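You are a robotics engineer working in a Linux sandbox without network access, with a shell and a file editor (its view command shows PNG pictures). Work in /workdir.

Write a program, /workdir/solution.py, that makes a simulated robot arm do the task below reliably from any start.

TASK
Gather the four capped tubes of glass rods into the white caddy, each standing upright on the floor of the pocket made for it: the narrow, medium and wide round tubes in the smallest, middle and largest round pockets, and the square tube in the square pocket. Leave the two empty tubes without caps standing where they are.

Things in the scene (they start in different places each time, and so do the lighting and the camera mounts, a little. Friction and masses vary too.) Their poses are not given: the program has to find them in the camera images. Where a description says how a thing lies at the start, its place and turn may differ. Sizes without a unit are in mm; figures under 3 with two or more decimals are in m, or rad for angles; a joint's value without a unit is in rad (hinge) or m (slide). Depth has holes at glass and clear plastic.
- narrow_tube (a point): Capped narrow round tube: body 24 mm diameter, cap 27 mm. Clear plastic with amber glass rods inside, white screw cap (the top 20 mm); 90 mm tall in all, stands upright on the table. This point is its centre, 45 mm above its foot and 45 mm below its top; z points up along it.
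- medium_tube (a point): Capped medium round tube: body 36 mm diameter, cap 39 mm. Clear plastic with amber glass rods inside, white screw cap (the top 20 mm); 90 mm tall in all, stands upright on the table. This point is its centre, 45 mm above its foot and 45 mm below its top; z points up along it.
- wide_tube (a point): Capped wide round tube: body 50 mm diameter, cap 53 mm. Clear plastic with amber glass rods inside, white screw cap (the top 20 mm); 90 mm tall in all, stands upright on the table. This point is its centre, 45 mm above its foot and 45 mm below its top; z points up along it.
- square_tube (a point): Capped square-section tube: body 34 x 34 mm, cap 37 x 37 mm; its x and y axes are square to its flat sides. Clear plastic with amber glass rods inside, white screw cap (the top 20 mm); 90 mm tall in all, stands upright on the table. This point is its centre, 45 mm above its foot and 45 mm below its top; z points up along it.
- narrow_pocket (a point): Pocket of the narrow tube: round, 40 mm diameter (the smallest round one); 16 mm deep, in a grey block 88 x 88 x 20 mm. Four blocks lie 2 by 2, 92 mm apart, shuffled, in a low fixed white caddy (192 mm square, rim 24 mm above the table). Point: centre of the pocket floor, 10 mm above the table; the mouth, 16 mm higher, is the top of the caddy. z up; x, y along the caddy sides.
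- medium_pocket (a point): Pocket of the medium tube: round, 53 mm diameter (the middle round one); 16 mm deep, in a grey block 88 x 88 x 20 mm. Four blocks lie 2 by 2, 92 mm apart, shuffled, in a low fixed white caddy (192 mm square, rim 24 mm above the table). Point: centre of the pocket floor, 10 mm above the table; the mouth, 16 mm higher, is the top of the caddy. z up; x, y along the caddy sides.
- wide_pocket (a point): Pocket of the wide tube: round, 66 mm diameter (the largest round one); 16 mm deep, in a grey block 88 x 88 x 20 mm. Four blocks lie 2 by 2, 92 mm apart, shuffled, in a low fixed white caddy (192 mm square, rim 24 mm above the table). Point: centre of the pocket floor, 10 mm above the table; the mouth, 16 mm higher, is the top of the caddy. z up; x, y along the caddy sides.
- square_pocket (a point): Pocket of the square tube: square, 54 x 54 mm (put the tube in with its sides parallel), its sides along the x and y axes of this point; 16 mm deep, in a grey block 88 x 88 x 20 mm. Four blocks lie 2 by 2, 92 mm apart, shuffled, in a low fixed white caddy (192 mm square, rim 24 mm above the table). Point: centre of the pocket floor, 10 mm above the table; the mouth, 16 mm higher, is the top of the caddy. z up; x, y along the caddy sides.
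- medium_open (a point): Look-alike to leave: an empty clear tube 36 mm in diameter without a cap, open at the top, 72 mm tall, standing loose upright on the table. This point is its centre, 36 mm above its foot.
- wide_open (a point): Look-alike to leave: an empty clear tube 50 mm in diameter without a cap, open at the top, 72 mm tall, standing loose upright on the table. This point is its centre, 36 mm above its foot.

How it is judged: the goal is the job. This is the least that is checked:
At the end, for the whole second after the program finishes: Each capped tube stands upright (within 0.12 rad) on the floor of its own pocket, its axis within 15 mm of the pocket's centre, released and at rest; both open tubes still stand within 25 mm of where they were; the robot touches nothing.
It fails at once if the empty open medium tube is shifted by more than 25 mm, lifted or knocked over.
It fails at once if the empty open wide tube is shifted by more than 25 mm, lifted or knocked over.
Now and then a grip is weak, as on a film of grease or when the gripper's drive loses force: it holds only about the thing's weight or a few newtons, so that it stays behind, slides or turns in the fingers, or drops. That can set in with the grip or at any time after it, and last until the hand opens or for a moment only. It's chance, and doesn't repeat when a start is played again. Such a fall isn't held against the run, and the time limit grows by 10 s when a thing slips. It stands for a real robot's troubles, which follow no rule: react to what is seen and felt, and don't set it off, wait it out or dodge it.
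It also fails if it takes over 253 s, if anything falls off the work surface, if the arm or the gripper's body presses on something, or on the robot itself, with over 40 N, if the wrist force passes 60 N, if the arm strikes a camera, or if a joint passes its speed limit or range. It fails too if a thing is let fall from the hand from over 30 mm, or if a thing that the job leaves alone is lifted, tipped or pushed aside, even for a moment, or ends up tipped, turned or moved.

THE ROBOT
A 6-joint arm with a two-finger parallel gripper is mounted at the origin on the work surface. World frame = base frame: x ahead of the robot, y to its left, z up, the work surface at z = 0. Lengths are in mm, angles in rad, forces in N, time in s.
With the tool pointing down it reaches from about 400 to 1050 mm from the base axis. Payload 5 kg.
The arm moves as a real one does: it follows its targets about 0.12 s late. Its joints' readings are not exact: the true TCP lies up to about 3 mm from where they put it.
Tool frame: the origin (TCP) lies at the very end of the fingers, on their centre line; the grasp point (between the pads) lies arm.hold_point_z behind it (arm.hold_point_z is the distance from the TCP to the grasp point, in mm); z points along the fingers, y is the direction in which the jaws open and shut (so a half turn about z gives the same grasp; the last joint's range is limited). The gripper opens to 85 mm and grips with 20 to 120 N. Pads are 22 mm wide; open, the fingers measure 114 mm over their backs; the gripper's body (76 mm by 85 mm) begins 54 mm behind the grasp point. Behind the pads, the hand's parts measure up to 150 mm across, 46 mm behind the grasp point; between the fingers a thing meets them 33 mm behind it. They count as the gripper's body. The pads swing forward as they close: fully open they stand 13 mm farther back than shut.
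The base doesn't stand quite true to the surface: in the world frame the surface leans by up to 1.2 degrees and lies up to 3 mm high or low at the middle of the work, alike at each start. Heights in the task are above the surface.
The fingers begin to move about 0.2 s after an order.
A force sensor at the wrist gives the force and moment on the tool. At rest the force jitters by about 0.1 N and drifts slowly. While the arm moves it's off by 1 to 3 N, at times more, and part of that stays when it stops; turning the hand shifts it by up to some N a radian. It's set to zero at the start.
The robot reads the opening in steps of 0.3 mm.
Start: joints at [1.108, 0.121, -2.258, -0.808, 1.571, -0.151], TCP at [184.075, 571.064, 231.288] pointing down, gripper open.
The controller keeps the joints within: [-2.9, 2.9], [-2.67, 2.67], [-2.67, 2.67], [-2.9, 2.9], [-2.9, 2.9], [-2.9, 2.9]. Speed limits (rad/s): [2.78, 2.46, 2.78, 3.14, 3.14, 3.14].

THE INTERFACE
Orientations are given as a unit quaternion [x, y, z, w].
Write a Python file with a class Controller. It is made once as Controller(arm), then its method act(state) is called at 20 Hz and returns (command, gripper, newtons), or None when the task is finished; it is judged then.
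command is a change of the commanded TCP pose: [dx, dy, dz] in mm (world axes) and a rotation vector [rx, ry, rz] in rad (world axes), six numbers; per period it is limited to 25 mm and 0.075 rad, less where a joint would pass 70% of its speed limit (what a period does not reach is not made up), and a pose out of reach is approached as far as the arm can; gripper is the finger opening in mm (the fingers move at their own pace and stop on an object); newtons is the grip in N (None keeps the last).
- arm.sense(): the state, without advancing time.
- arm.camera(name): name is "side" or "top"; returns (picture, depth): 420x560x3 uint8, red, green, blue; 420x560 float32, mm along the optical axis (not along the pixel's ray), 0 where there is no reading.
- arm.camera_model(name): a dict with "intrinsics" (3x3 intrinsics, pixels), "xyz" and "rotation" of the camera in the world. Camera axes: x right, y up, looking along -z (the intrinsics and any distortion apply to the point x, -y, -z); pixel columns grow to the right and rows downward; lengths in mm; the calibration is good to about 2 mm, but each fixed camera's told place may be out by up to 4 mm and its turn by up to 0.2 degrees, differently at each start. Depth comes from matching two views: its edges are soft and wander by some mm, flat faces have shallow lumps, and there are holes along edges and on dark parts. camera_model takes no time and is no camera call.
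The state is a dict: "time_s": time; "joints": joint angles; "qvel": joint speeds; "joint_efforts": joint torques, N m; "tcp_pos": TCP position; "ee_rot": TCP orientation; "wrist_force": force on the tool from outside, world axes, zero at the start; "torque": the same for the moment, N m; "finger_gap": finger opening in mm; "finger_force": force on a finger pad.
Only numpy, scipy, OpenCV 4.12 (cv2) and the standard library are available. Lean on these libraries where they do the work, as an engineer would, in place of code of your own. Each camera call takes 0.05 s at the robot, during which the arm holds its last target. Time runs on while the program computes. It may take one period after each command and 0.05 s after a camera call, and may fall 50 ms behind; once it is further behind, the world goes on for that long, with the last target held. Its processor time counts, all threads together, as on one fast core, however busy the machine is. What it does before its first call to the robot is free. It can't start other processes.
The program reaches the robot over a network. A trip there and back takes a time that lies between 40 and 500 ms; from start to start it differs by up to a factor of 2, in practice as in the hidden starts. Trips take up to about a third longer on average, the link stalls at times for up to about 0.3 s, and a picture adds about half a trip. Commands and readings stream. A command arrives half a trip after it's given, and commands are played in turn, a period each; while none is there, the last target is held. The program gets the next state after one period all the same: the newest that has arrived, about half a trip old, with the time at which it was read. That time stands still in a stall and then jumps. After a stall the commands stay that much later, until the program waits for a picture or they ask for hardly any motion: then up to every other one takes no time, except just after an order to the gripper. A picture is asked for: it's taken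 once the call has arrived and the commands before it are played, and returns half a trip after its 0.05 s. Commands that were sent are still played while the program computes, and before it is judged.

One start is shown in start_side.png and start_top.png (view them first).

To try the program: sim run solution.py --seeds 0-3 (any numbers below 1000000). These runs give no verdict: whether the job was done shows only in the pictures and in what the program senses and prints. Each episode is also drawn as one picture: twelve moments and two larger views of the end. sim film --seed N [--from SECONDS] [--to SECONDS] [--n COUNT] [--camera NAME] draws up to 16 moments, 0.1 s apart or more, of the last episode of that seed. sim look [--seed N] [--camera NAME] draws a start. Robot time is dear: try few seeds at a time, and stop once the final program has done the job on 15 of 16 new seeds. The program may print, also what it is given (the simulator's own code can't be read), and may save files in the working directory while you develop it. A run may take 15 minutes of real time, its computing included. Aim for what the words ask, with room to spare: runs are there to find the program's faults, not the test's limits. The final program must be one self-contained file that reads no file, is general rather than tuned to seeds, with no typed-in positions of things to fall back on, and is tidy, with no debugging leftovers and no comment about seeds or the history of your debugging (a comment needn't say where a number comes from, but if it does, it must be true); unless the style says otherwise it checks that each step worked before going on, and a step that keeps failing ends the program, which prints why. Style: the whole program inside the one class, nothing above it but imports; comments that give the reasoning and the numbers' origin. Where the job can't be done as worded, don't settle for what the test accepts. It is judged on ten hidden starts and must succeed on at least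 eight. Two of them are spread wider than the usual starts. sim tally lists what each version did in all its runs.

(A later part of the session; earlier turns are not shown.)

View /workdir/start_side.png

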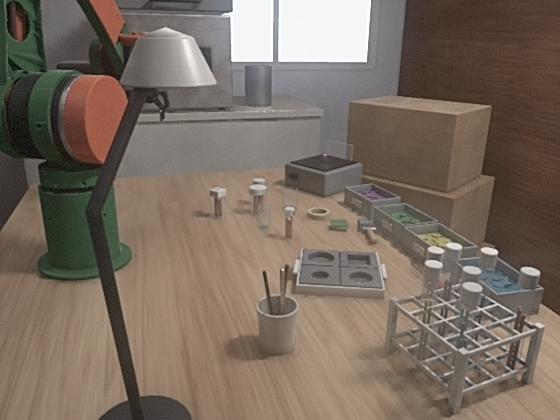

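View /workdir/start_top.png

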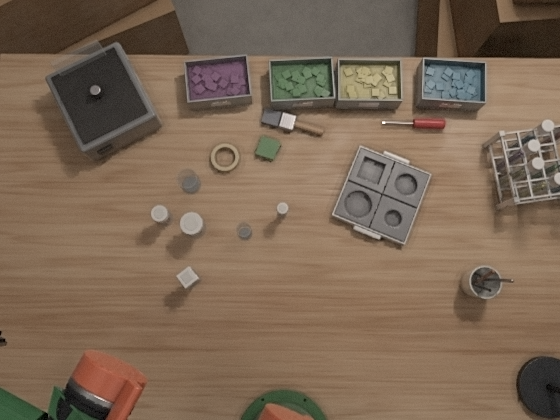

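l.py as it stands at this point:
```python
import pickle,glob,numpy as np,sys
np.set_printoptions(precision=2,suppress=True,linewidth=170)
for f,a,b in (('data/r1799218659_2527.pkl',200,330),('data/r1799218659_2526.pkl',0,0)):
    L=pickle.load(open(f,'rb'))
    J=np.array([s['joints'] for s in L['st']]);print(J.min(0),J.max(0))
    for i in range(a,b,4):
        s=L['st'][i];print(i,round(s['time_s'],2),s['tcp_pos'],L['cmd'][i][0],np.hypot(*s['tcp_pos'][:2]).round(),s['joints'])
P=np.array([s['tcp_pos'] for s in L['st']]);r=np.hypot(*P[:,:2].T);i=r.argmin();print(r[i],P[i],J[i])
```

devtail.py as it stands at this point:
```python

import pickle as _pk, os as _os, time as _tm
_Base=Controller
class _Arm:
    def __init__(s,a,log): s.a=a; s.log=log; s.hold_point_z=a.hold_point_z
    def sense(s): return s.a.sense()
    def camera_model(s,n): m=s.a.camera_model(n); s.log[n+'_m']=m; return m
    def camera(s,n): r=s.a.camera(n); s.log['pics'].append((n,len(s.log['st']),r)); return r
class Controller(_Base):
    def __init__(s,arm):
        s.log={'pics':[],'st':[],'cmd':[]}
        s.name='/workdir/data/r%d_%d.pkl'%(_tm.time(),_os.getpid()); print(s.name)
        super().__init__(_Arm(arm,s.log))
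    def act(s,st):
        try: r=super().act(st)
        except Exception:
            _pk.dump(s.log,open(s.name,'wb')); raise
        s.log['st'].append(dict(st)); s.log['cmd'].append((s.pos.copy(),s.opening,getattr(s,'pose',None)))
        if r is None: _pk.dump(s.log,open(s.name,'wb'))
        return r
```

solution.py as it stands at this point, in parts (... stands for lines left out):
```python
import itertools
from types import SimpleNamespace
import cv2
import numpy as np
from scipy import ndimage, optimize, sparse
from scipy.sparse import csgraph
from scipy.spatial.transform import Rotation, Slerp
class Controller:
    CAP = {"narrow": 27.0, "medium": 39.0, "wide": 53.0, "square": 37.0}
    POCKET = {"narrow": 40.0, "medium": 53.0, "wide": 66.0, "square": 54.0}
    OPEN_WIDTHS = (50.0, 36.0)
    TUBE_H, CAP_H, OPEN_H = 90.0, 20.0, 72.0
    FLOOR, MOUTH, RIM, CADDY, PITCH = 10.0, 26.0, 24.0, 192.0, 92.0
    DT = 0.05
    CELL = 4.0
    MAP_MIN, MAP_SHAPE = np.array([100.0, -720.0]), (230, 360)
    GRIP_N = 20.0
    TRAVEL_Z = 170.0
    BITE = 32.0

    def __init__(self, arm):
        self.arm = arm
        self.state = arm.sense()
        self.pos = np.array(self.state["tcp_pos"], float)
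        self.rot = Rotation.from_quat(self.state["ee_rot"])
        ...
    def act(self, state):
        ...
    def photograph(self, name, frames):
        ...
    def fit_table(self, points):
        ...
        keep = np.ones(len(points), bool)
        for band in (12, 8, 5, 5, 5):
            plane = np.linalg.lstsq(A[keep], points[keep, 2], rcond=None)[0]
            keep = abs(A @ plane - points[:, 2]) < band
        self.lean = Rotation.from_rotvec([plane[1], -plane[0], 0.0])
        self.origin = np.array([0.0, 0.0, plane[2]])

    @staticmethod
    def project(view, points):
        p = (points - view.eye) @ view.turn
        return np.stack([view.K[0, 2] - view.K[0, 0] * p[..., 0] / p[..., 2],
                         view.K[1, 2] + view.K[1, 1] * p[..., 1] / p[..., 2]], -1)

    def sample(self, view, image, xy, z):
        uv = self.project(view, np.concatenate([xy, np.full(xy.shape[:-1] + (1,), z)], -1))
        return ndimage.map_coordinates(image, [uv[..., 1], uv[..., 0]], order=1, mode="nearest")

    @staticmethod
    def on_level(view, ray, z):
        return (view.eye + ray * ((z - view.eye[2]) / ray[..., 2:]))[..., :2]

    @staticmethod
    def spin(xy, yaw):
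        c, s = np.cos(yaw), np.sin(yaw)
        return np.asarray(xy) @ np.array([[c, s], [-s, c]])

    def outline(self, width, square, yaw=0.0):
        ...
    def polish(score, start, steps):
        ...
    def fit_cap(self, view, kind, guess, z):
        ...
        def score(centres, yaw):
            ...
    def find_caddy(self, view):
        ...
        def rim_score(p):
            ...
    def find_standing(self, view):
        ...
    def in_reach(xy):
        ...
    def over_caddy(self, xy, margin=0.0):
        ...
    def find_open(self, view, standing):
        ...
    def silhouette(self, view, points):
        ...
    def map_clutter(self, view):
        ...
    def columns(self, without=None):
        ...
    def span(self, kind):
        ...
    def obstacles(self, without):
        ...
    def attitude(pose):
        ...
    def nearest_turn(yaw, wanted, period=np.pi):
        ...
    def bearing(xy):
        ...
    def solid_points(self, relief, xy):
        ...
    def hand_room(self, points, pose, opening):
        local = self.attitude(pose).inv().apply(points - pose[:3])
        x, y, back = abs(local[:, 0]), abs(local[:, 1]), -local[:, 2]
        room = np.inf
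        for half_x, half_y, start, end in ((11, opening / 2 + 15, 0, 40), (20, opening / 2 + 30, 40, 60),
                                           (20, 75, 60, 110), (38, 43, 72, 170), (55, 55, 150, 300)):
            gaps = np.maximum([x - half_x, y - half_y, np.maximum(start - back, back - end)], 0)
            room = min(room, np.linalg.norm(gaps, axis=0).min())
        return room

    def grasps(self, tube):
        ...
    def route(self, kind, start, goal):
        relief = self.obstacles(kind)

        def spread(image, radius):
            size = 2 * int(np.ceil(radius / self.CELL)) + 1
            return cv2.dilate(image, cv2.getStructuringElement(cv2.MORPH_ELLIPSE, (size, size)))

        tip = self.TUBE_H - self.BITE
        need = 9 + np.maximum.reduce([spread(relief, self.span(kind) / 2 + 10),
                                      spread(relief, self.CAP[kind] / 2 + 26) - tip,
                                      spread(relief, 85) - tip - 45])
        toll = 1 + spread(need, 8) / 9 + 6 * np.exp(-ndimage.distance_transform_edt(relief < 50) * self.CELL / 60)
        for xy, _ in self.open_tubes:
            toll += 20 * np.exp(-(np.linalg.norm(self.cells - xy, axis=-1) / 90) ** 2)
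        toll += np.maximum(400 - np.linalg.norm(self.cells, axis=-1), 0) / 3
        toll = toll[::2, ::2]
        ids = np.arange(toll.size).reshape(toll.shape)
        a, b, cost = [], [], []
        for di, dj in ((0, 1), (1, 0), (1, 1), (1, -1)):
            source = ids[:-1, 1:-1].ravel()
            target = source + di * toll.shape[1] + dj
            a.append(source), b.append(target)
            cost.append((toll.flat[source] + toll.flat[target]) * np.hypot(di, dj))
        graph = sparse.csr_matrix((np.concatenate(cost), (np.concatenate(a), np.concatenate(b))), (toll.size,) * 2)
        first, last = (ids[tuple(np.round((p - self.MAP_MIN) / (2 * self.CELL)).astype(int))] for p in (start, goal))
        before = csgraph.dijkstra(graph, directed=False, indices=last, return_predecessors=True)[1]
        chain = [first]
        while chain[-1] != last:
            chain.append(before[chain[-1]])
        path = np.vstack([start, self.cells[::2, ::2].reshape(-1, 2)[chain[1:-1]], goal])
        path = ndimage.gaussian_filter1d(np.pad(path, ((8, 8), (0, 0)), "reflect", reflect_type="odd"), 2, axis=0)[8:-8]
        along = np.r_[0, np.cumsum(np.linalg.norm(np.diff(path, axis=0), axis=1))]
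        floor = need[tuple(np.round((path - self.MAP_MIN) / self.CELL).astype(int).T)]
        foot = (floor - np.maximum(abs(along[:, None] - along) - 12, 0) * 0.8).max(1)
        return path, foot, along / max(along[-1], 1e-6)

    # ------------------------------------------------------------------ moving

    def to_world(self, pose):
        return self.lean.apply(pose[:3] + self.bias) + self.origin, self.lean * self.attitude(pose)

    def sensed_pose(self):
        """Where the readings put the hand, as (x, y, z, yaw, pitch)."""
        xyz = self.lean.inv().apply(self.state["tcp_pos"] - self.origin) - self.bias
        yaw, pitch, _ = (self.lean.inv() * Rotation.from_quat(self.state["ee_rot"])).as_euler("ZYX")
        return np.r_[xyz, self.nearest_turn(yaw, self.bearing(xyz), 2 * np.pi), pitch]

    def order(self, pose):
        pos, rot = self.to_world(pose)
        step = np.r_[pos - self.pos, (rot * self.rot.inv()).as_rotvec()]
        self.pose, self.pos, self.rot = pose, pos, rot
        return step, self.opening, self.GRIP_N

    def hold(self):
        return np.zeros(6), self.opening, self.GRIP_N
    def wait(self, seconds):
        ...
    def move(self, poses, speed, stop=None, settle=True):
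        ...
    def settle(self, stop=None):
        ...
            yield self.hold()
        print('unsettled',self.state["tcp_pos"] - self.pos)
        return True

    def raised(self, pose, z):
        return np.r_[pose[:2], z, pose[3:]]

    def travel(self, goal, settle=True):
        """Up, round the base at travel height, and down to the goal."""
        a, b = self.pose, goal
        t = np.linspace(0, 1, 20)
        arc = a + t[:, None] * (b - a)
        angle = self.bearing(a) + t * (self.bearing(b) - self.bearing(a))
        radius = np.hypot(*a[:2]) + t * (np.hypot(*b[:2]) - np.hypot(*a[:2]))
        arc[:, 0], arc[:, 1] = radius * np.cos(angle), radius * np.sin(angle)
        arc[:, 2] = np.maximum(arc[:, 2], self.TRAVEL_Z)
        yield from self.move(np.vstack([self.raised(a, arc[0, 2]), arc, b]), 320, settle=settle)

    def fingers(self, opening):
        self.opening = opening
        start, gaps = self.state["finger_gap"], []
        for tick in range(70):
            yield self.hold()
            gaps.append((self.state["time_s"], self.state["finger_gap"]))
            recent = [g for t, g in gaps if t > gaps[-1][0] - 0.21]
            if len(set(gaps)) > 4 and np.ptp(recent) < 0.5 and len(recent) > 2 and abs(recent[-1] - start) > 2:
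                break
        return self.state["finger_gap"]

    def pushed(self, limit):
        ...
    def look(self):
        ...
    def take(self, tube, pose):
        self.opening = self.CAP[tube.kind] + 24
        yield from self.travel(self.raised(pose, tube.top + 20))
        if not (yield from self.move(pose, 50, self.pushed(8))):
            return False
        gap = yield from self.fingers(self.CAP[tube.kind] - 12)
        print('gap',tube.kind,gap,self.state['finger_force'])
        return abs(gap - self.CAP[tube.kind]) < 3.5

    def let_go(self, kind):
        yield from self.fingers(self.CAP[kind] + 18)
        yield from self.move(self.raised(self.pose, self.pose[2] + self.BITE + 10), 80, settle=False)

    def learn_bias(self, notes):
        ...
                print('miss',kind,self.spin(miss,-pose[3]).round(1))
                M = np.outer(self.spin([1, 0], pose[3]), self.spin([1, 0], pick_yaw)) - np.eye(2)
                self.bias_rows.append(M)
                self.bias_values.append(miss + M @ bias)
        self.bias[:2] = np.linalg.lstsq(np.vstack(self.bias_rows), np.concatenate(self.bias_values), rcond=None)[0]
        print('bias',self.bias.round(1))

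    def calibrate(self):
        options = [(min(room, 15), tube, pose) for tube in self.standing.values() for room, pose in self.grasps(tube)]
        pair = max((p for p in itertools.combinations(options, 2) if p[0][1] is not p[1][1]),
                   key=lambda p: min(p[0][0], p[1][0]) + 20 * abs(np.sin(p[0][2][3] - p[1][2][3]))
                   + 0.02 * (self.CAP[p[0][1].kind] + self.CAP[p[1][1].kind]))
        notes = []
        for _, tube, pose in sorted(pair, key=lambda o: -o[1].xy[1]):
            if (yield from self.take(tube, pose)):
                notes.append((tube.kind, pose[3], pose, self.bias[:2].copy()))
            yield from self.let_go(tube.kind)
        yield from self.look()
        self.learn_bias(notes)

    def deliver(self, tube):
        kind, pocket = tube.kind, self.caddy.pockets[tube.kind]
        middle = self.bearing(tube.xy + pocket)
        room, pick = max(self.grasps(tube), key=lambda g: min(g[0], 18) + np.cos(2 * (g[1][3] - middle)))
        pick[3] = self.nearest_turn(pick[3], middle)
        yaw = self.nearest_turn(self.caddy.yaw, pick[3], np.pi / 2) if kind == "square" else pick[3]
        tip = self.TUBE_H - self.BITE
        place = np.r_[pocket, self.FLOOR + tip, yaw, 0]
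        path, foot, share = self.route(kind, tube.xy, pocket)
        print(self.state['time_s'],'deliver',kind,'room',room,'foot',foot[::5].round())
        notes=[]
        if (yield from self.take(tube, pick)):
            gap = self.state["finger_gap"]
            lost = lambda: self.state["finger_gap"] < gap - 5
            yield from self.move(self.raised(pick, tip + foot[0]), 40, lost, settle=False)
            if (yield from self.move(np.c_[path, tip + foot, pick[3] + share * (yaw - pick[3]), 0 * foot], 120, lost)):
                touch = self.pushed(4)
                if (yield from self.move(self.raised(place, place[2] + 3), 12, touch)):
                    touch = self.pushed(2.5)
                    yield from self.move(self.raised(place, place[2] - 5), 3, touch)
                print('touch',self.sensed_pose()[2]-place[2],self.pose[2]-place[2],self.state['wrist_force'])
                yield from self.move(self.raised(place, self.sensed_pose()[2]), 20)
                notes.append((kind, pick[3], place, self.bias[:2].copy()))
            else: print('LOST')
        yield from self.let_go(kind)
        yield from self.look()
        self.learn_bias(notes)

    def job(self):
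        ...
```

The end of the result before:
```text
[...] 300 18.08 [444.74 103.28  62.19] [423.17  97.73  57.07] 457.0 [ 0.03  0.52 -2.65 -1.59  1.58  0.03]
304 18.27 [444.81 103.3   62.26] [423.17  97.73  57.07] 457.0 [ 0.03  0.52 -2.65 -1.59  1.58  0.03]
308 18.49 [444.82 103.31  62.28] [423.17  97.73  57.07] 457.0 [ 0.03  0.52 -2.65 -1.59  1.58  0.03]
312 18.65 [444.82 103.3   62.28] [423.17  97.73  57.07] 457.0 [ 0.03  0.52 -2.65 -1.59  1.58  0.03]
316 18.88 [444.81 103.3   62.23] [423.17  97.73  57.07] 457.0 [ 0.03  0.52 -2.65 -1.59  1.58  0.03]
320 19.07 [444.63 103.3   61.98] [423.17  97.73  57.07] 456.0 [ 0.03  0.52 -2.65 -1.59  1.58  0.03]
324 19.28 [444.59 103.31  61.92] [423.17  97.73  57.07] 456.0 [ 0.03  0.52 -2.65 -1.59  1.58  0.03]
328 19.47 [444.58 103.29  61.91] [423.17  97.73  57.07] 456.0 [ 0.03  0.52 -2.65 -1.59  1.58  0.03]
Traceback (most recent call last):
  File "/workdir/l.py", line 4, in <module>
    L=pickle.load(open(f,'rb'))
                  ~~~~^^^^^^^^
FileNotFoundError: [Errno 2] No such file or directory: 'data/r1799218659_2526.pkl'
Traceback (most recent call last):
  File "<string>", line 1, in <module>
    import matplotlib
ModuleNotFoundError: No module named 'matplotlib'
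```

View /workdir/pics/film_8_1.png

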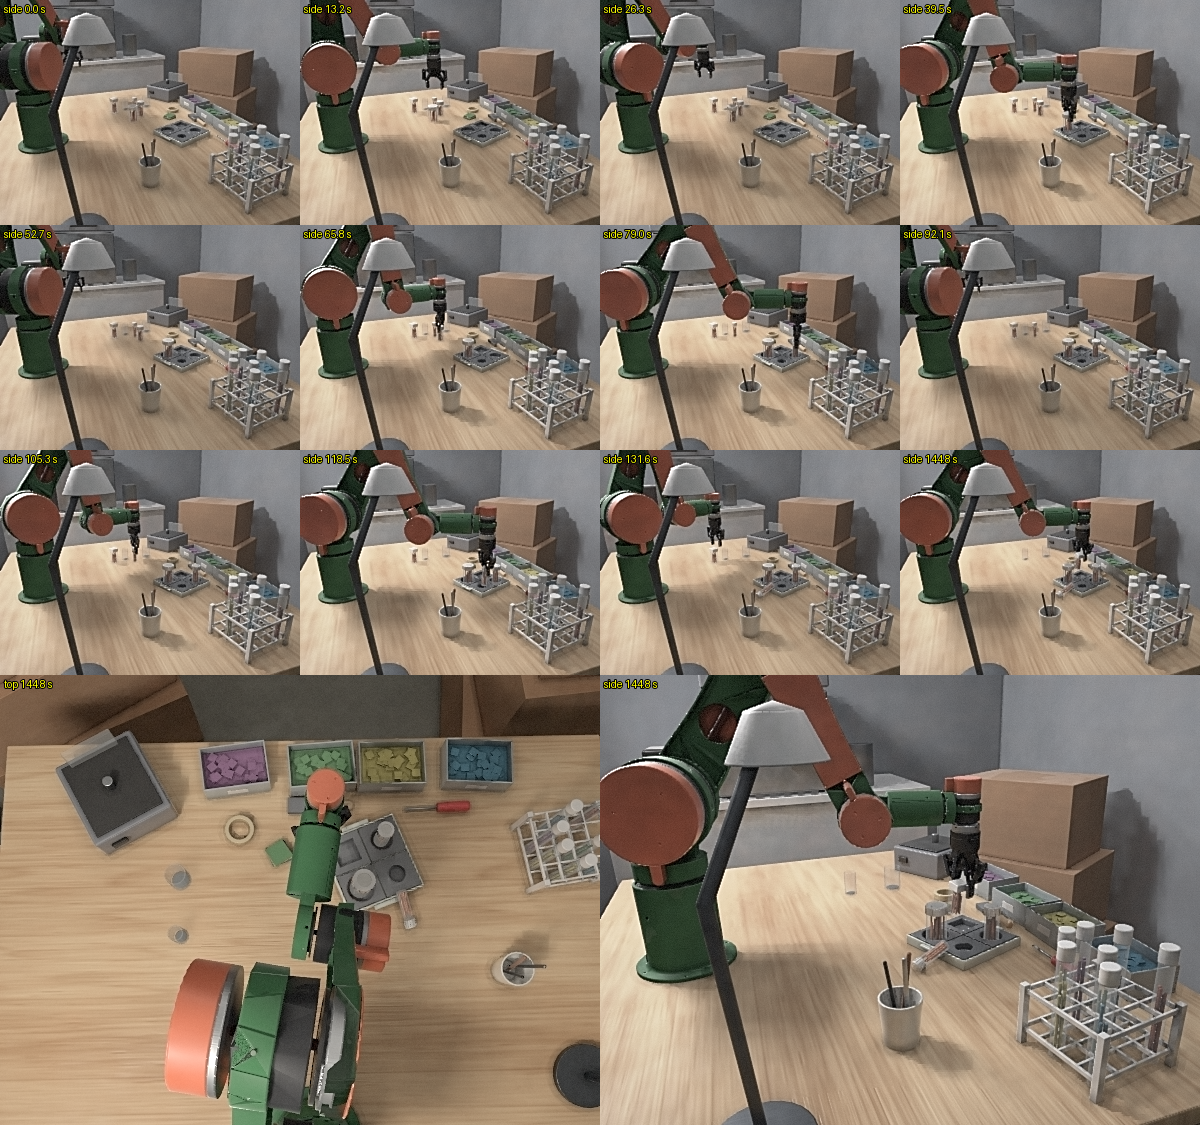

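```bash
cd /workdir; sim film --seed 1 --from 143.9 --to 144.8 --n 4 --camera side; cat > kin.py <<'E'
import numpy as np,pickle
class Controller:
    def __init__(s,arm): s.g=s.go(); s.L=[]
    def go(s):
        for c,n in (([4,-4,4,0,0,0],30),([5,-8,0,0,0,0],30),([0,0,0,0,.025,0],25),([0,0,0,0,-.04,0],35),([0,0,0,0,.04,0],19),([0,0,0,.03,0,0],25),([4,0,0,-.04,0,0],38),([0,-6,0,.04,0,0],19),([3,0,-3,0,0,.04],30)):
            for i in range(n): yield (np.array(c,float),85,None)
            for i in range(8): yield (np.zeros(6),85,None)
    def act(s,st):
        s.L.append(dict(st)); r=next(s.g,None)
        if r is None: pickle.dump(s.L,open('/workdir/data/kin.pkl','wb'))
        return r
E
sim run kin.py --seeds 2; cat > fk.py <<'E'
import numpy as np,pickle,itertools
from scipy.spatial.transform import Rotation as R
np.set_printoptions(precision=3,suppress=True,linewidth=170)
S=pickle.load(open('data/kin.pkl','rb'))+pickle.load(open('data/r1799218659_2527.pkl','rb'))['st'][:400]
J=np.array([s['joints'] for s in S]);P=np.array([s['tcp_pos'] for s in S]);Q=R.from_quat([s['ee_rot'] for s in S]).as_matrix()
B=R.from_euler('z',-J[:,0]).as_matrix();p=np.einsum('nij,nj->ni',B,P);M=B@Q
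a=J[:,1];b=J[:,1]-J[:,2];c=b+J[:,3]
n=len(J);z=np.zeros(n);o=z+1
cols=[np.c_[o,z,z],np.c_[z,o,z],np.c_[z,z,o]]
for t in (a,b,c): cols+=[np.c_[np.sin(t),z,np.cos(t)],np.c_[np.cos(t),z,-np.sin(t)]]
cols+=[M[:,:,2]]
A=np.stack([x.ravel() for x in cols],1);x=np.linalg.lstsq(A,p.ravel(),rcond=None)[0];print(x,abs(A@x-p.ravel()).max())
for i in range(0,330,30): print(J[i],c[i].round(2),M[i][:,2],M[i][:,0])
E
python3 fk.py
```

```text
picture: /workdir/pics/part_0_1.png
seed 2: ran (17.62 s)
  peaks (forces smoothed over 0.04 s; joint_speed as a share of its limit): {'wrist_N': 4.01, 'joint_speed': 0.67}
seed 2 drawn, picture: /workdir/pics/film_9_2.png
1 run
[ -0.    90.3  349.08 415.63   0.   413.27   0.   257.54  -0.   231.54] 9.094947017729282e-13
[ 1.108  0.121 -2.259 -0.808  1.571 -0.151] 1.57 [-0.001 -0.    -1.   ] [ 0.989  0.15  -0.001]
[ 0.899 -0.158 -2.263 -0.534  1.571 -0.36 ] 1.57 [ 0. -0. -1.] [0.936 0.352 0.   ]
[ 0.565 -0.35  -2.31  -0.389  1.571 -0.694] 1.57 [-0. -0. -1.] [ 0.769  0.64  -0.   ]
[ 0.242 -0.312 -2.202 -0.194  1.601 -1.022] 1.7 [-0.125  0.031 -0.992] [ 0.521  0.853 -0.039]
[ 0.203 -0.042 -1.818  0.328  1.677 -1.085] 2.1 [-0.505  0.106 -0.857] [ 0.45   0.879 -0.157]
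[ 0.366 -0.036 -2.672 -1.688  1.348 -0.962] 0.95 [ 0.569 -0.221 -0.792] [0.57  0.8   0.187]
[ 0.278 -0.301 -2.241 -0.404  1.555 -0.981] 1.54 [ 0.035 -0.016 -0.999] [0.557 0.831 0.007]
[ 0.006 -0.35  -2.399 -0.486  2.197 -1.251] 1.56 [ 0.007  0.586 -0.81 ] [0.31  0.769 0.559]
[ 0.246 -0.091 -2.08  -0.415  1.553 -1.015] 1.57 [-0.003 -0.018 -1.   ] [ 0.528  0.849 -0.016]
[ 0.382  0.201 -1.715 -0.072  0.972 -0.795] 1.84 [-0.223 -0.564 -0.795] [ 0.566  0.59  -0.577]
[ 0.047  0.074 -1.972 -0.481  1.552 -1.463] 1.57 [ 0.005 -0.019 -1.   ] [ 0.108  0.994 -0.018]
```

View /workdir/pics/part_0_1.png

```bash
cd /workdir; cat > l.py <<'E'
import pickle,glob,numpy as np,sys
np.set_printoptions(precision=2,suppress=True,linewidth=170)
L=pickle.load(open(sys.argv[1],'rb'))
for s,c in list(zip(L['st'],L['cmd']))[::int(sys.argv[4])]:
    if float(sys.argv[2])<s['time_s']<float(sys.argv[3]): print('%.2f'%s['time_s'],s['tcp_pos'].round(1),(c[0]-s['tcp_pos']).round(1),'o',c[1],'%.1f %.1f'%(s['finger_gap'],s['finger_force']),s['wrist_force'],s['torque'])
E
python3 l.py data/r1799218659_2527.pkl 6 12 2
```

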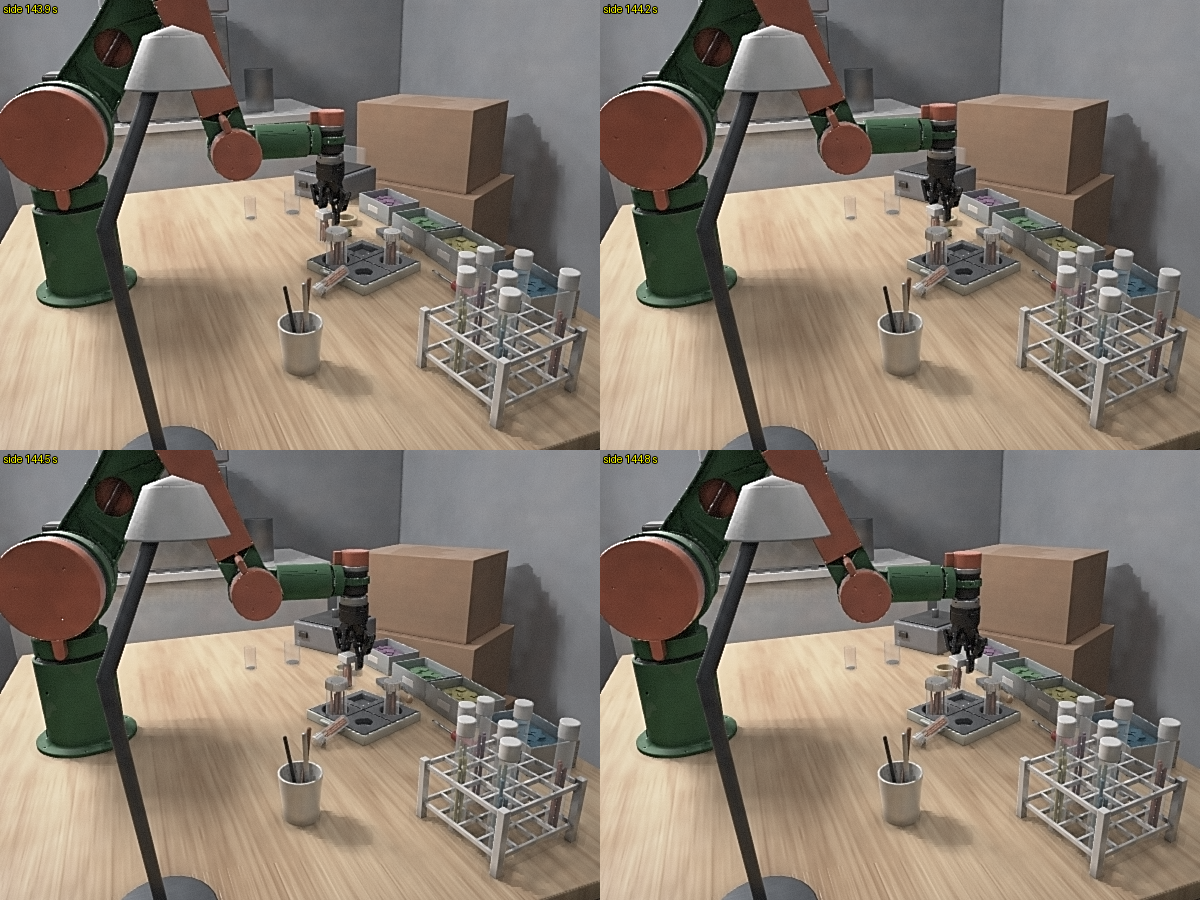

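```text
6.09 [463.  438.  112.5] [ -0.2  -0.3 -10.5] o 77.0 76.9 0.0 [-0.24  0.11 -0.13] [-0.01  0.01 -0.  ]
6.18 [463.1 438.1 112.6] [ -0.2  -0.3 -15.6] o 77.0 76.9 0.0 [-0.39  0.1  -0.  ] [0.   0.01 0.  ]
6.28 [463.2 438.2 112.4] [ -0.4  -0.4 -20.4] o 77.0 76.9 0.0 [-0.66  0.1  -0.06] [-0.    0.01 -0.  ]
6.37 [463.3 438.2 111.2] [ -0.4  -0.4 -24.2] o 77.0 76.9 0.0 [-0.45 -0.04  0.05] [0.   0.01 0.01]
6.48 [463.1 438.1 107.5] [ -0.2  -0.2 -25.5] o 77.0 76.9 0.0 [-0.84 -0.09  0.15] [-0.    0.02 -0.  ]
6.58 [462.8 437.9 103.3] [  0.1   0.1 -26.3] o 77.0 76.9 0.0 [-0.94 -0.14 -0.  ] [-0.    0.01  0.01]
6.68 [462.7 437.8  97.6] [  0.2   0.2 -25.6] o 77.0 76.9 0.0 [0.41 0.08 0.34] [0.   0.02 0.  ]
6.77 [462.7 437.8  93.1] [  0.2   0.2 -25.7] o 77.0 76.9 0.0 [-0.52 -0.08 -0.38] [-0.01  0.02 -0.  ]
6.89 [462.8 437.9  86.9] [  0.1   0.1 -23.1] o 77.0 76.9 0.0 [-0.34  0.02  0.67] [ 0.01  0.01 -0.  ]
6.97 [462.9 438.   83.5] [ -0.    0.1 -22. ] o 77.0 76.9 0.0 [-0.58 -0.02  0.14] [-0.02  0.02  0.01]
7.08 [463.1 438.1  78. ] [ -0.2  -0.  -17.8] o 77.0 76.9 0.0 [-0.31  0.2   0.2 ] [0.   0.01 0.  ]
7.18 [463.2 438.1  73.2] [ -0.3  -0.1 -13.2] o 77.0 76.9 0.0 [-0.6   0.52  0.45] [-0.    0.01 -0.  ]
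7.29 [463.  438.1  67.9] [-0.1 -0.1 -7.9] o 77.0 76.9 0.0 [-0.64  0.   -0.44] [ 0.    0.02 -0.  ]
7.38 [462.8 438.1  64.4] [ 0.1 -0.  -4.4] o 77.0 76.9 0.0 [-0.04  0.11 -0.25] [-0.    0.02  0.  ]
7.47 [462.7 438.1  61.9] [ 0.2 -0.  -1.9] o 77.0 76.9 0.0 [-0.44  0.12 -0.35] [-0.01 -0.01  0.  ]
7.58 [462.9 438.2  60.6] [ 0.  -0.2 -0.6] o 77.0 76.9 0.0 [-0.07  0.26 -0.35] [-0.    0.01 -0.  ]
7.69 [463.1 438.4  60.6] [-0.2 -0.3 -0.6] o 41.0 76.9 0.0 [-0.05  0.32 -0.08] [ 0.  0. -0.]
7.75 [463.1 438.4  60.6] [-0.2 -0.3 -0.6] o 41.0 76.9 0.0 [-0.2   0.27 -0.17] [-0.    0.01  0.  ]
7.88 [463.1 438.4  60.6] [-0.2 -0.4 -0.7] o 41.0 76.9 0.0 [-0.1   0.1  -0.07] [0.   0.   0.01]
7.99 [463.1 438.4  60.6] [-0.2 -0.4 -0.7] o 41.0 76.9 0.0 [-0.1   0.16 -0.16] [0.01 0.   0.  ]
8.07 [463.1 438.4  60.6] [-0.2 -0.4 -0.7] o 41.0 76.9 0.0 [-0.1   0.24 -0.1 ] [ 0. -0. -0.]
8.16 [463.1 438.4  60.7] [-0.2 -0.4 -0.7] o 41.0 76.9 0.0 [-0.08  0.22 -0.11] [0. 0. 0.]
8.27 [463.1 438.4  60.6] [-0.2 -0.3 -0.6] o 41.0 66.6 0.0 [-0.1   0.35 -0.11] [-0.    0.01 -0.01]
8.38 [463.2 438.5  60.8] [-0.3 -0.4 -0.8] o 41.0 52.3 20.2 [ 0.06 -0.78  4.44] [-0.17  0.11  0.01]
8.49 [463.3 438.5  60.8] [-0.3 -0.5 -0.9] o 41.0 52.3 20.9 [-0.27 -0.03  0.12] [-0.03  0.07 -0.  ]
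8.58 [463.2 438.5  60.8] [-0.3 -0.5 -0.8] o 71.0 52.3 20.9 [-0.36  0.11  0.23] [-0.05  0.06  0.  ]
8.67 [463.2 438.5  60.8] [-0.3 -0.5 -0.8] o 71.0 52.3 20.9 [-0.43 -0.15  0.18] [-0.04  0.08  0.  ]
8.78 [463.3 438.5  60.8] [-0.3 -0.5 -0.8] o 71.0 52.3 20.9 [-0.31  0.07  0.15] [-0.05  0.06 -0.  ]
8.88 [463.3 438.5  60.8] [-0.3 -0.5 -0.8] o 71.0 52.3 20.9 [-0.47 -0.25  1.7 ] [-0.07  0.09  0.01]
8.97 [463.3 438.5  60.8] [-0.4 -0.5 -0.8] o 71.0 52.3 21.1 [-0.59 -0.44  5.25] [-0.1   0.13  0.  ]
9.09 [463.3 438.5  60.8] [-0.3 -0.4 -0.8] o 71.0 52.3 21.1 [-0.81 -0.28  4.91] [-0.09  0.15 -0.  ]
9.17 [463.2 438.5  60.7] [-0.3 -0.5 -0.8] o 71.0 55.9 0.0 [-0.1   0.21  0.17] [-0.    0.01 -0.01]
9.28 [463.2 438.5  60.6] [-0.2 -0.4 -0.6] o 71.0 70.6 0.0 [-0.18  0.12  0.07] [ 0.    0.01 -0.  ]
9.39 [463.2 438.4  60.5] [-0.2 -0.4 -0.5] o 71.0 70.9 0.0 [-0.29  0.24  0.03] [-0.    0.01  0.  ]
9.45 [463.2 438.4  60.5] [-0.2 -0.4 -0.1] o 71.0 70.9 0.0 [-0.14  0.17 -0.05] [-0.    0.01  0.  ]
9.58 [463.1 438.4  60.5] [-0.2 -0.4  2.1] o 71.0 70.9 0.0 [-0.18  0.12  0.01] [-0.01  0.01 -0.01]
9.68 [463.1 438.4  60.5] [-0.2 -0.4  6.2] o 71.0 70.9 0.0 [-0.12  0.14 -0.03] [-0.02 -0.    0.  ]
9.79 [463.1 438.4  60.5] [-0.2 -0.5 11.9] o 71.0 70.9 0.0 [-0.22  0.23 -0.02] [-0.01  0.01  0.  ]
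9.89 [463.1 438.4  60.5] [-0.3 -0.6 19.5] o 71.0 70.9 0.0 [-0.27  0.05 -0.01] [-0.    0.01 -0.  ]
9.97 [463.1 438.4  60.5] [-0.2 -0.6 27.3] o 71.0 70.9 0.0 [-0.45  0.2  -0.02] [-0.    0.01 -0.  ]
10.06 [462.9 438.2  60.8] [ 0.  -0.5 33.2] o 71.0 70.9 0.0 [-0.16  0.59 -0.36] [ 0.    0.01 -0.  ]
10.19 [463.4 438.6  65.9] [-0.5 -0.9 32.5] o 71.0 70.9 0.0 [-0.48  0.89 -0.14] [-0.01  0.01 -0.  ]
10.28 [463.5 438.7  71.3] [-0.6 -1.  29.8] o 71.0 70.9 0.0 [-0.96 -0.47 -0.23] [-0.01  0.01  0.01]
10.38 [463.3 438.5  79.8] [-0.4 -0.8 22.2] o 71.0 70.9 0.0 [-0.56  0.05 -0.55] [-0.01  0.02 -0.  ]
10.48 [463.4 438.6  88.5] [-0.6 -1.  18.8] o 63.0 70.9 0.0 [0.14 0.04 0.15] [0.   0.01 0.01]
10.58 [463.8 438.9  96. ] [-0.9 -1.3 23.8] o 63.0 70.9 0.0 [-0.43 -0.09  0.71] [-0.01  0.01  0.  ]
10.68 [463.7 438.9 100.2] [-0.4 -4.2 35.1] o 63.0 70.9 0.0 [-0.08 -0.23  0.88] [-0.01  0.01  0.  ]
10.78 [463.3 438.6 102.1] [  1.5 -11.6  48.6] o 63.0 70.9 0.0 [-0.77 -0.2   0.24] [-0.01  0.02  0.01]
10.89 [462.6 438.1 102.2] [  4.2 -23.8  62.2] o 63.0 70.9 0.0 [-0.19 -0.01  0.08] [-0.    0.01  0.01]
10.98 [461.4 437.2 103.5] [  8.  -40.2  67.5] o 63.0 70.9 0.0 [-0.14 -0.11 -1.07] [-0. -0. -0.]
11.09 [460.7 436.4 113.6] [ 11.4 -60.6  57.8] o 63.0 62.9 0.0 [-0.33 -0.96 -1.38] [ 0.01  0.01 -0.  ]
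11.17 [461.7 435.4 126.6] [ 12.3 -81.1  44.7] o 63.0 62.9 0.0 [-1.89  1.23 -0.94] [0.03 0.01 0.  ]
11.27 [464.  430.5 145.6] [ 11.1 -97.5  25.5] o 63.0 62.9 0.0 [-1.    0.55  0.89] [0.04 0.02 0.01]
11.38 [467.1 418.  164.6] [   8.2 -105.9    6.4] o 63.0 62.9 0.0 [-0.65 -0.04  0.37] [ 0.03  0.02 -0.  ]
11.48 [470.5 402.  174.8] [   4.3 -110.6   -4. ] o 63.0 62.9 0.0 [-0.31  0.7  -0.65] [0.03 0.02 0.01]
11.59 [473.1 379.4 176.3] [   0.2 -108.4   -5.7] o 63.0 62.9 0.0 [-0.78  0.77  0.51] [ 0.01  0.01 -0.  ]
11.68 [474.  358.8 173.7] [  -2.9 -107.7   -3.3] o 63.0 62.9 0.0 [-0.07 -1.59  1.37] [-0.01  0.   -0.  ]
11.79 [474.7 335.  171.5] [  -6.5 -103.6   -1.2] o 63.0 62.9 0.0 [-0.72 -0.71  0.14] [-0.01 -0.01 -0.  ]
11.88 [475.  315.7 171.2] [ -10.6 -103.5   -1.1] o 63.0 62.9 0.0 [-0.39 -1.3  -1.11] [-0.01 -0.01  0.  ]
11.99 [474.7 293.3 171.4] [-14.7 -99.8  -1.4] o 63.0 62.9 0.0 [ 0.41 -0.12 -0.27] [-0.01 -0.02 -0.  ]
```

```bash
cd /workdir; python3 - <<'E'
import re
s=open('solution.py').read()
def sub(name,new):
    global s
    m=re.search(r'(    @staticmethod\n)?    def '+name+r'\(.*?(?=\n    (@static|def |# ---)|\Z)',s,re.S)
    s=s[:m.start()]+new.strip('\n')+'\n'+s[m.end():]
s=s.replace("    BITE = 32.0","    HELD = 77.0").replace("TRAVEL_Z = 170.0","TRAVEL_Z = 180.0")
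sub('attitude','''
    @staticmethod
    def attitude(pose):
        return Rotation.from_euler("ZYX", np.stack([pose[..., 3], pose[..., 4], np.pi + 0 * pose[..., 4]], -1))

    def linkage(self, poses):
        pos, rot = self.to_world(np.atleast_2d(poses))
        axes = rot.as_matrix()
        wrist = pos - 231.5 * axes[:, :, 2]
        base = self.bearing(wrist) - np.arcsin(90.3 / np.maximum(np.hypot(*wrist[:, :2].T), 91))
        ahead = np.c_[np.cos(base), np.sin(base), 0 * base]
        left = np.cross([0, 0, 1], ahead)
        link = np.cross(axes[:, :, 2], left)
        link /= np.linalg.norm(link, axis=1, keepdims=True)
        knuckle = wrist - 257.5 * link
        span = np.hypot((knuckle * ahead).sum(1), knuckle[:, 2] - 349.1)
        elbow = 2 * np.arccos(np.minimum(span / (415.6 + 413.3), 1))
        last = np.arctan2((axes[:, :, 0] * np.cross(axes[:, :, 2], link)).sum(1), (axes[:, :, 0] * link).sum(1))
        fine = ((elbow < 2.62) & (elbow > 0.5) & (abs(last) < 2.75) & ((knuckle * ahead).sum(1) > 150)
                & (abs((axes[:, :, 2] * left).sum(1)) < 0.9))
        return fine, wrist, knuckle, left

    def reachable(self, poses):
        return self.linkage(poses)[0].all()

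    def column(self, pose):
        return np.linspace(pose, self.raised(pose, self.TRAVEL_Z), 6)
''')
sub('bearing','''
    @staticmethod
    def bearing(xy):
        return np.arctan2(xy[..., 1], xy[..., 0])
''')
s=s.replace("-local[:, 2]\n","self.arm.hold_point_z - local[:, 2]\n")
sub('grasps','''
    def grasps(self, tube, opening):
        """(room, pose) of each way to take a standing tube by its cap."""
        points = self.solid_points(self.obstacles(tube.kind), tube.xy)
        yaws = tube.yaw + np.arange(2) * np.pi / 2 if tube.kind == "square" else np.arange(12) * np.pi / 12
        poses = [np.r_[tube.xy, tube.top - self.TUBE_H + self.HELD, self.nearest_turn(yaw, self.bearing(tube.xy)), pitch]
                 for yaw in yaws for pitch in (0, 0.15, 0.3, 0.45, 0.6)]
        return [(self.hand_room(points, pose, opening), pose) for pose in poses if self.reachable(self.column(pose))]
''')
s=s.replace("tip = self.TUBE_H - self.BITE\n        need","tip = self.HELD - 23\n        need").replace("np.maximum(400 - np.linalg.norm(self.cells, axis=-1), 0) / 3","np.maximum(440 - np.linalg.norm(self.cells, axis=-1), 0) / 15")
sub('to_world','''
    def to_world(self, pose):
        rot = self.lean * self.attitude(pose)
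        return self.lean.apply(pose[..., :3] + self.bias) + self.origin + rot.apply([0, 0, self.arm.hold_point_z]), rot
''')
sub('sensed_pose','''
    def sensed_pose(self):
        """Where the readings put the hand, as (x, y, z, yaw, pitch)."""
        rot = Rotation.from_quat(self.state["ee_rot"])
        grasp = self.state["tcp_pos"] - rot.apply([0, 0, self.arm.hold_point_z])
        xyz = self.lean.inv().apply(grasp - self.origin) - self.bias
        yaw, pitch, _ = (self.lean.inv() * rot).as_euler("ZYX")
        return np.r_[xyz, self.nearest_turn(yaw, self.bearing(xyz), 2 * np.pi), pitch]
''')
sub('travel','''
    def travel(self, goal, settle=True):
        """Up, round the base at travel height, and down to the goal."""
        a, b = self.pose, goal
        t = np.linspace(0, 1, 20)
        arc = a + t[:, None] * (b - a)
        angle = self.bearing(a) + t * (self.bearing(b) - self.bearing(a))
        radius = np.hypot(*a[:2]) + t * (np.hypot(*b[:2]) - np.hypot(*a[:2]))
        arc[:, 2] = np.maximum(arc[:, 2], self.TRAVEL_Z)
        for bulge in range(0, 200, 20):
            arc[:, :2] = (radius + bulge * np.sin(np.pi * t))[:, None] * np.c_[np.cos(angle), np.sin(angle)]
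            if self.reachable(arc[1:-1]):
                break
        else:
            raise RuntimeError("no way to the next place within the arm's reach")
        yield from self.move(np.vstack([arc, b]), 320, settle=settle)
''')
s=s.replace('''        self.opening = self.CAP[tube.kind] + 24
        yield from self.travel(self.raised(pose, tube.top + 20))''','''        self.opening = self.CAP[tube.kind] + 28
        yield from self.travel(self.raised(pose, tube.top + 35))''').replace("self.pose[2] + self.BITE + 10","self.pose[2] + 45")
sub('calibrate','''
    def calibrate(self):
        options = [(min(room, 15) - 10 * pose[4] + 0.1 * self.CAP[tube.kind], tube, pose)
                   for tube in self.standing.values() for room, pose in self.grasps(tube, self.CAP[tube.kind] + 28)]
        options = sorted(options, key=lambda o: -o[0])[:120]
        pair = max((p for p in itertools.combinations(options, 2) if p[0][1] is not p[1][1]),
                   key=lambda p: min(p[0][0], p[1][0]) + 0.1 * (p[0][0] + p[1][0]) + 20 * abs(np.sin(p[0][2][3] - p[1][2][3])))
        notes = []
        for _, tube, pose in sorted(pair, key=lambda o: -o[1].xy[1]):
            if (yield from self.take(tube, pose)):
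                notes.append((tube.kind, pose[3], pose, self.bias[:2].copy()))
            yield from self.let_go(tube.kind)
        yield from self.look()
        self.learn_bias(notes)
''')
sub('deliver','''
    def plan_delivery(self, tube):
        kind, pocket = tube.kind, self.caddy.pockets[tube.kind]
        path, foot, share = self.route(kind, tube.xy, pocket)
        points = self.solid_points(self.obstacles(kind), pocket)
        swing = self.bearing(path) - self.bearing(tube.xy)
        plans = []
        for room, pick in self.grasps(tube, self.CAP[kind] + 28):
            yaw = pick[3] + swing[-1]
            yaws = self.nearest_turn(self.caddy.yaw, yaw, np.pi / 2) + np.array([-1, 0, 1]) * np.pi / 2 if kind == "square" else [yaw]
            for end in yaws:
                carry = np.c_[path, foot + self.HELD, pick[3] + swing + share * (end - yaw), np.full(len(path), pick[4])]
                place = self.raised(carry[-1], self.FLOOR + self.HELD)
                if self.reachable(np.vstack([carry, self.column(place)])):
                    least = min(room, self.hand_room(points, place, self.CAP[kind] + 18), 16)
                    plans.append((least - 10 * pick[4] - 2 * abs(end - yaw) + np.cos(pick[3] - self.bearing(tube.xy)), pick, carry, place))
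        return max(plans, key=lambda p: p[0])

    def deliver(self, tube):
        kind = tube.kind
        room, pick, carry, place = self.plan_delivery(tube)
        print(self.state['time_s'],'deliver',kind,'room',round(room),'pitch',pick[4],'foot',(carry[::5,2]-self.HELD).round())
        notes=[]
        if (yield from self.take(tube, pick)):
            gap = self.state["finger_gap"]
            lost = lambda: self.state["finger_gap"] < gap - 5
            yield from self.move(carry[0], 40, lost, settle=False)
            if (yield from self.move(carry, 120, lost)):
                touch = self.pushed(4)
                if (yield from self.move(self.raised(place, place[2] + 3), 12, touch)):
                    touch = self.pushed(2.5)
                    yield from self.move(self.raised(place, place[2] - 5), 3, touch)
                print('touch %.1f %.1f'%(self.sensed_pose()[2]-place[2],self.pose[2]-place[2]),self.state['wrist_force'].round(1))
                yield from self.move(self.raised(place, self.sensed_pose()[2]), 20)
                notes.append((kind, pick[3], place, self.bias[:2].copy()))
            else: print('LOST',self.state['time_s'])
        yield from self.let_go(kind)
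        yield from self.look()
        self.learn_bias(notes)
''')
open('solution.py','w').write(s)
E
cat > devtail.py <<'E'

import pickle as _pk, os as _os, time as _tm
_Base=Controller
class _Arm:
    def __init__(s,a,f): s.a=a; s.f=f; s.hold_point_z=a.hold_point_z
    def sense(s): return s.a.sense()
    def camera_model(s,n): return s.a.camera_model(n)
    def camera(s,n): r=s.a.camera(n); _pk.dump(('pic',n,r,s.a.camera_model(n)),s.f); return r
class Controller(_Base):
    def __init__(s,arm):
        name='/workdir/data/r%d_%d.pkl'%(_tm.time()%100000,_os.getpid()); print(name)
        s.f=open(name,'wb',buffering=0)
        super().__init__(_Arm(arm,s.f))
    def act(s,st):
        r=super().act(st)
        _pk.dump(('st',dict(st),(s.pos.copy(),s.opening,getattr(s,'pose',None))),s.f)
        return r
E
cat > l.py <<'E'
import pickle,glob,numpy as np,sys
np.set_printoptions(precision=2,suppress=True,linewidth=170)
def load(f):
    o=[];h=open(f,'rb')
    try:
        while 1:o.append(pickle.load(h))
    except EOFError: return o
if __name__=='__main__':
  for _,s,c in [x for x in load(sys.argv[1]) if x[0]=='st'][::int(sys.argv[4])]:
    if float(sys.argv[2])<s['time_s']<float(sys.argv[3]): print('%.2f'%s['time_s'],s['tcp_pos'].round(1),(c[0]-s['tcp_pos']).round(1),'o',c[1],'%.1f %.1f'%(s['finger_gap'],s['finger_force']),s['wrist_force'],s['torque'])
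E
cat solution.py devtail.py > dev.py; time sim run dev.py --seeds 0-3
```

```text
seed 0: stopped at 94.47 s: the arm or the gripper's body pressed on something with over 40 N (gripper body on tube_rack_c5) (94.47 s, 3.02 s of it while the program computed)
  peaks (forces smoothed over 0.04 s; joint_speed as a share of its limit): {'wrist_N': 46.71, 'joint_speed': 0.26}
  printed:
    /workdir/data/r18998_5635.pkl
    open 50.0 [492. 196.] 0.69972205
    open 36.0 [610.  36.] 0.67686623
    gap wide 52.281 20.903519690036774
    gap square 36.63 22.822351455688477
    miss wide [ 0.1 -4.1]
    miss square [0.1 1.8]
    bias [-4.  -1.8  0. ]
    22.675 deliver medium room 14 pitch 0.3 foot [ 9. 31. 35. 35. 35. 35.]
    gap medium 38.295 20.47083556652069
    touch 0.9 -1.0 [ 0.2 -1.2  6.7]
    miss medium [-0.6  0.2]
    bias [-4. -2.  0.]
    44.1083 deliver narrow room 14 pitch 0.3 foot [ 9.  9.  9. 35. 35. 35.]
    gap narrow 26.307000000000002 19.663529992103577
    touch 22.3 16.0 [-1.6 -0.8  8.2]
    bias [-4. -2.  0.]
    62.525 deliver square room 11 pitch 0.45 foot [ 9.  9.  9.  9.  9.  9.  9.  9.  9. 35. 35. 35. 35. 35. 35.]
    gap square 36.63 22.66487181186676
    touch 1.0 -1.0 [-2.7  0.6 13.1]
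    miss square [-0.7  0.2]
    bias [-4.  -2.2  0. ]
    86.65 deliver narrow room -2 pitch 0.3 foot [111. 110.  85.  42.   9.   9.   9.   9.   9.  35.  35.  35.  35.]
seed 1: ran (121.38 s, 3.27 s of it while the program computed)
  peaks (forces smoothed over 0.04 s; joint_speed as a share of its limit): {'wrist_N': 37.05, 'joint_speed': 0.27}
  printed:
    /workdir/data/r18998_5638.pkl
    open 50.0 [590. 314.] 0.6271579
    open 36.0 [454. 312.] 0.68119746
    gap medium 38.295 20.62780648469925
    gap wide 52.614000000000004 20.137679278850555
    miss medium [-0.1  5. ]
    miss wide [0.  7.5]
    bias [ 3.  -7.3  0. ]
    25.3083 deliver wide room 15 pitch 0.15 foot [45. 22.  9.  9. 35. 35.]
    gap wide 52.614000000000004 20.265820026397705
    touch 2.0 -0.4 [-3.6  0.9 10. ]
    miss wide [1.  0.5]
    bias [ 2.9 -7.3  0. ]
    48.4833 deliver medium room 17 pitch 0.0 foot [ 9.  9.  9.  9. 35. 35. 35. 35. 35.]
    gap medium 38.295 20.155918300151825
    touch 2.2 -0.3 [-1.2 -0.2  7. ]
    miss medium [ 1.5 -1.1]
    bias [ 2.5 -6.8  0. ]
    71.75 deliver narrow room 15 pitch 0.15 foot [ 9.  9.  9.  9.  9.  9.  9.  9.  9.  9.  9. 12. 35. 35.]
    gap narrow 26.307000000000002 20.151051878929138
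    touch 2.5 -0.1 [-1.3 -0.1  7.4]
    miss narrow [ 0.7 -0.2]
    bias [ 2.5 -6.7  0. ]
    96.5333 deliver square room 13 pitch 0.3 foot [ 9.  9.  9.  9.  9.  9.  9.  9. 35. 35. 35.]
    gap square 36.963 21.66455626487732
    touch 2.4 -0.1 [-2.8 -0.3 14.1]
    miss square [0.1 1.7]
    bias [ 2.9 -6.9  0. ]
    end {'narrow': array([ 0.6, -0.4]), 'medium': array([ 1.8, -0.6]), 'wide': array([1.1, 0.3]), 'square': array([-0.5,  1.6])}
seed 2: ran (120.96 s, 3.51 s of it while the program computed)
  peaks (forces smoothed over 0.04 s; joint_speed as a share of its limit): {'wrist_N': 23.84, 'joint_speed': 0.3}
  printed:
    /workdir/data/r18998_5637.pkl
    open 50.0 [460.  36.] 0.79878384
    open 36.0 [594. 326.] 0.62714297
    gap medium 38.295 20.603713989257812
    gap wide 52.281 20.695711076259613
    miss medium [ 0.2 -0.1]
    miss wide [-0.   4.7]
    bias [-4.  -2.2  0. ]
    24.175 deliver square room 16 pitch 0.0 foot [ 9.  9. 26. 31. 31. 31.  9.  9. 35. 35. 35. 35.]
    gap square 36.63 23.029615581035614
    touch 0.8 -1.0 [-0.1  0.1  1.6]
    miss square [1.8 1.1]
    bias [-4.8 -1.9  0. ]
    48.2833 deliver narrow room 17 pitch 0.0 foot [ 9.  9. 13. 31. 31. 21.  9.  9. 35. 35.]
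    gap narrow 26.307000000000002 20.560459792613983
    touch 0.6 -1.2 [-0.3 -0.   2.4]
    miss narrow [0.4 1.7]
    bias [-5.4 -2.   0. ]
    70.8667 deliver wide room 17 pitch 0.0 foot [ 9.  9.  9. 31. 31. 31. 28.  9. 19. 35. 35.]
    gap wide 52.281 20.95951348543167
    touch 0.5 -1.3 [-0.1  0.2  1.3]
    miss wide [0.3 0.2]
    bias [-5.4 -2.   0. ]
    94.3083 deliver medium room 17 pitch 0.0 foot [ 9.  9. 21. 31. 31. 31. 15.  9.  9. 10. 10. 10. 31. 35. 35.]
    gap medium 38.295 20.640560388565063
    touch 0.8 -1.0 [-0.5  0.2  1.9]
    miss medium [0.8 0.7]
    bias [-5.5 -1.9  0. ]
    end {'narrow': array([1.6, 0.6]), 'medium': array([ 1. , -0.4]), 'wide': array([0.3, 0.1]), 'square': array([2.1, 0.4])}
seed 3: ran (122.34 s, 2.8 s of it while the program computed)
  peaks (forces smoothed over 0.04 s; joint_speed as a share of its limit): {'wrist_N': 46.02, 'joint_speed': 0.25}
  printed:
    /workdir/data/r18998_5640.pkl
    open 50.0 [588. 288.] 0.64172727
    open 36.0 [528.  82.] 0.7097189
    gap medium 38.295 20.749366879463196
    gap square 36.63 21.70863300561905
    miss medium [-0.1 -1. ]
    miss square [ 0.1 -0.8]
    bias [-0.5  1.1  0. ]
    23.1083 deliver wide room 14 pitch 0.3 foot [ 9. 31. 35. 35.]
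    gap wide 52.281 19.85040932893753
    touch 0.9 -1.0 [-0.1  0.3  1. ]
    miss wide [0.  0.1]
    bias [-0.5  1.   0. ]
    44.9167 deliver narrow room 17 pitch 0.0 foot [ 9.  9.  9.  9. 10. 10. 35. 35.]
    gap narrow 26.307000000000002 20.241259038448334
    touch -0.2 -2.2 [ 0.2 -0.3  2. ]
    miss narrow [1.3 0.4]
    bias [-0.6  1.1  0. ]
    68.275 deliver square room 12 pitch 0.45 foot [ 9.  9.  9.  9.  9.  9.  9.  9. 13. 35. 35. 35. 35. 35.]
    gap square 36.63 22.608655393123627
    touch -0.5 -3.0 [-0.5  2.2  8.4]
    miss square [-0.2  0.6]
    bias [-0.5  1.   0. ]
    93.4417 deliver medium room 12 pitch 0.45 foot [ 9.  9.  9.  9.  9.  9.  9.  9.  9.  9.  9.  9.  9. 10. 10. 10. 10. 10.
     31. 35. 35.]
    gap medium 38.295 20.834900736808777
    touch -0.7 -2.8 [0.3 0.5 1.7]
    miss medium [0.6 0.5]
    bias [-0.7  1.   0. ]
    end {'narrow': array([1.3, 0.1]), 'medium': array([0.8, 0.2]), 'wide': array([ 0. , -0.2]), 'square': array([-0.2,  0.6])}
seed 0 drawn, picture: /workdir/pics/film_13_0.png
seed 1 drawn, picture: /workdir/pics/film_13_1.png
seed 2 drawn, picture: /workdir/pics/film_13_2.png
seed 3 drawn, picture: /workdir/pics/film_13_3.png
4 run

real	2m20.159s
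user	0m0.053s
sys	0m0.015s
```

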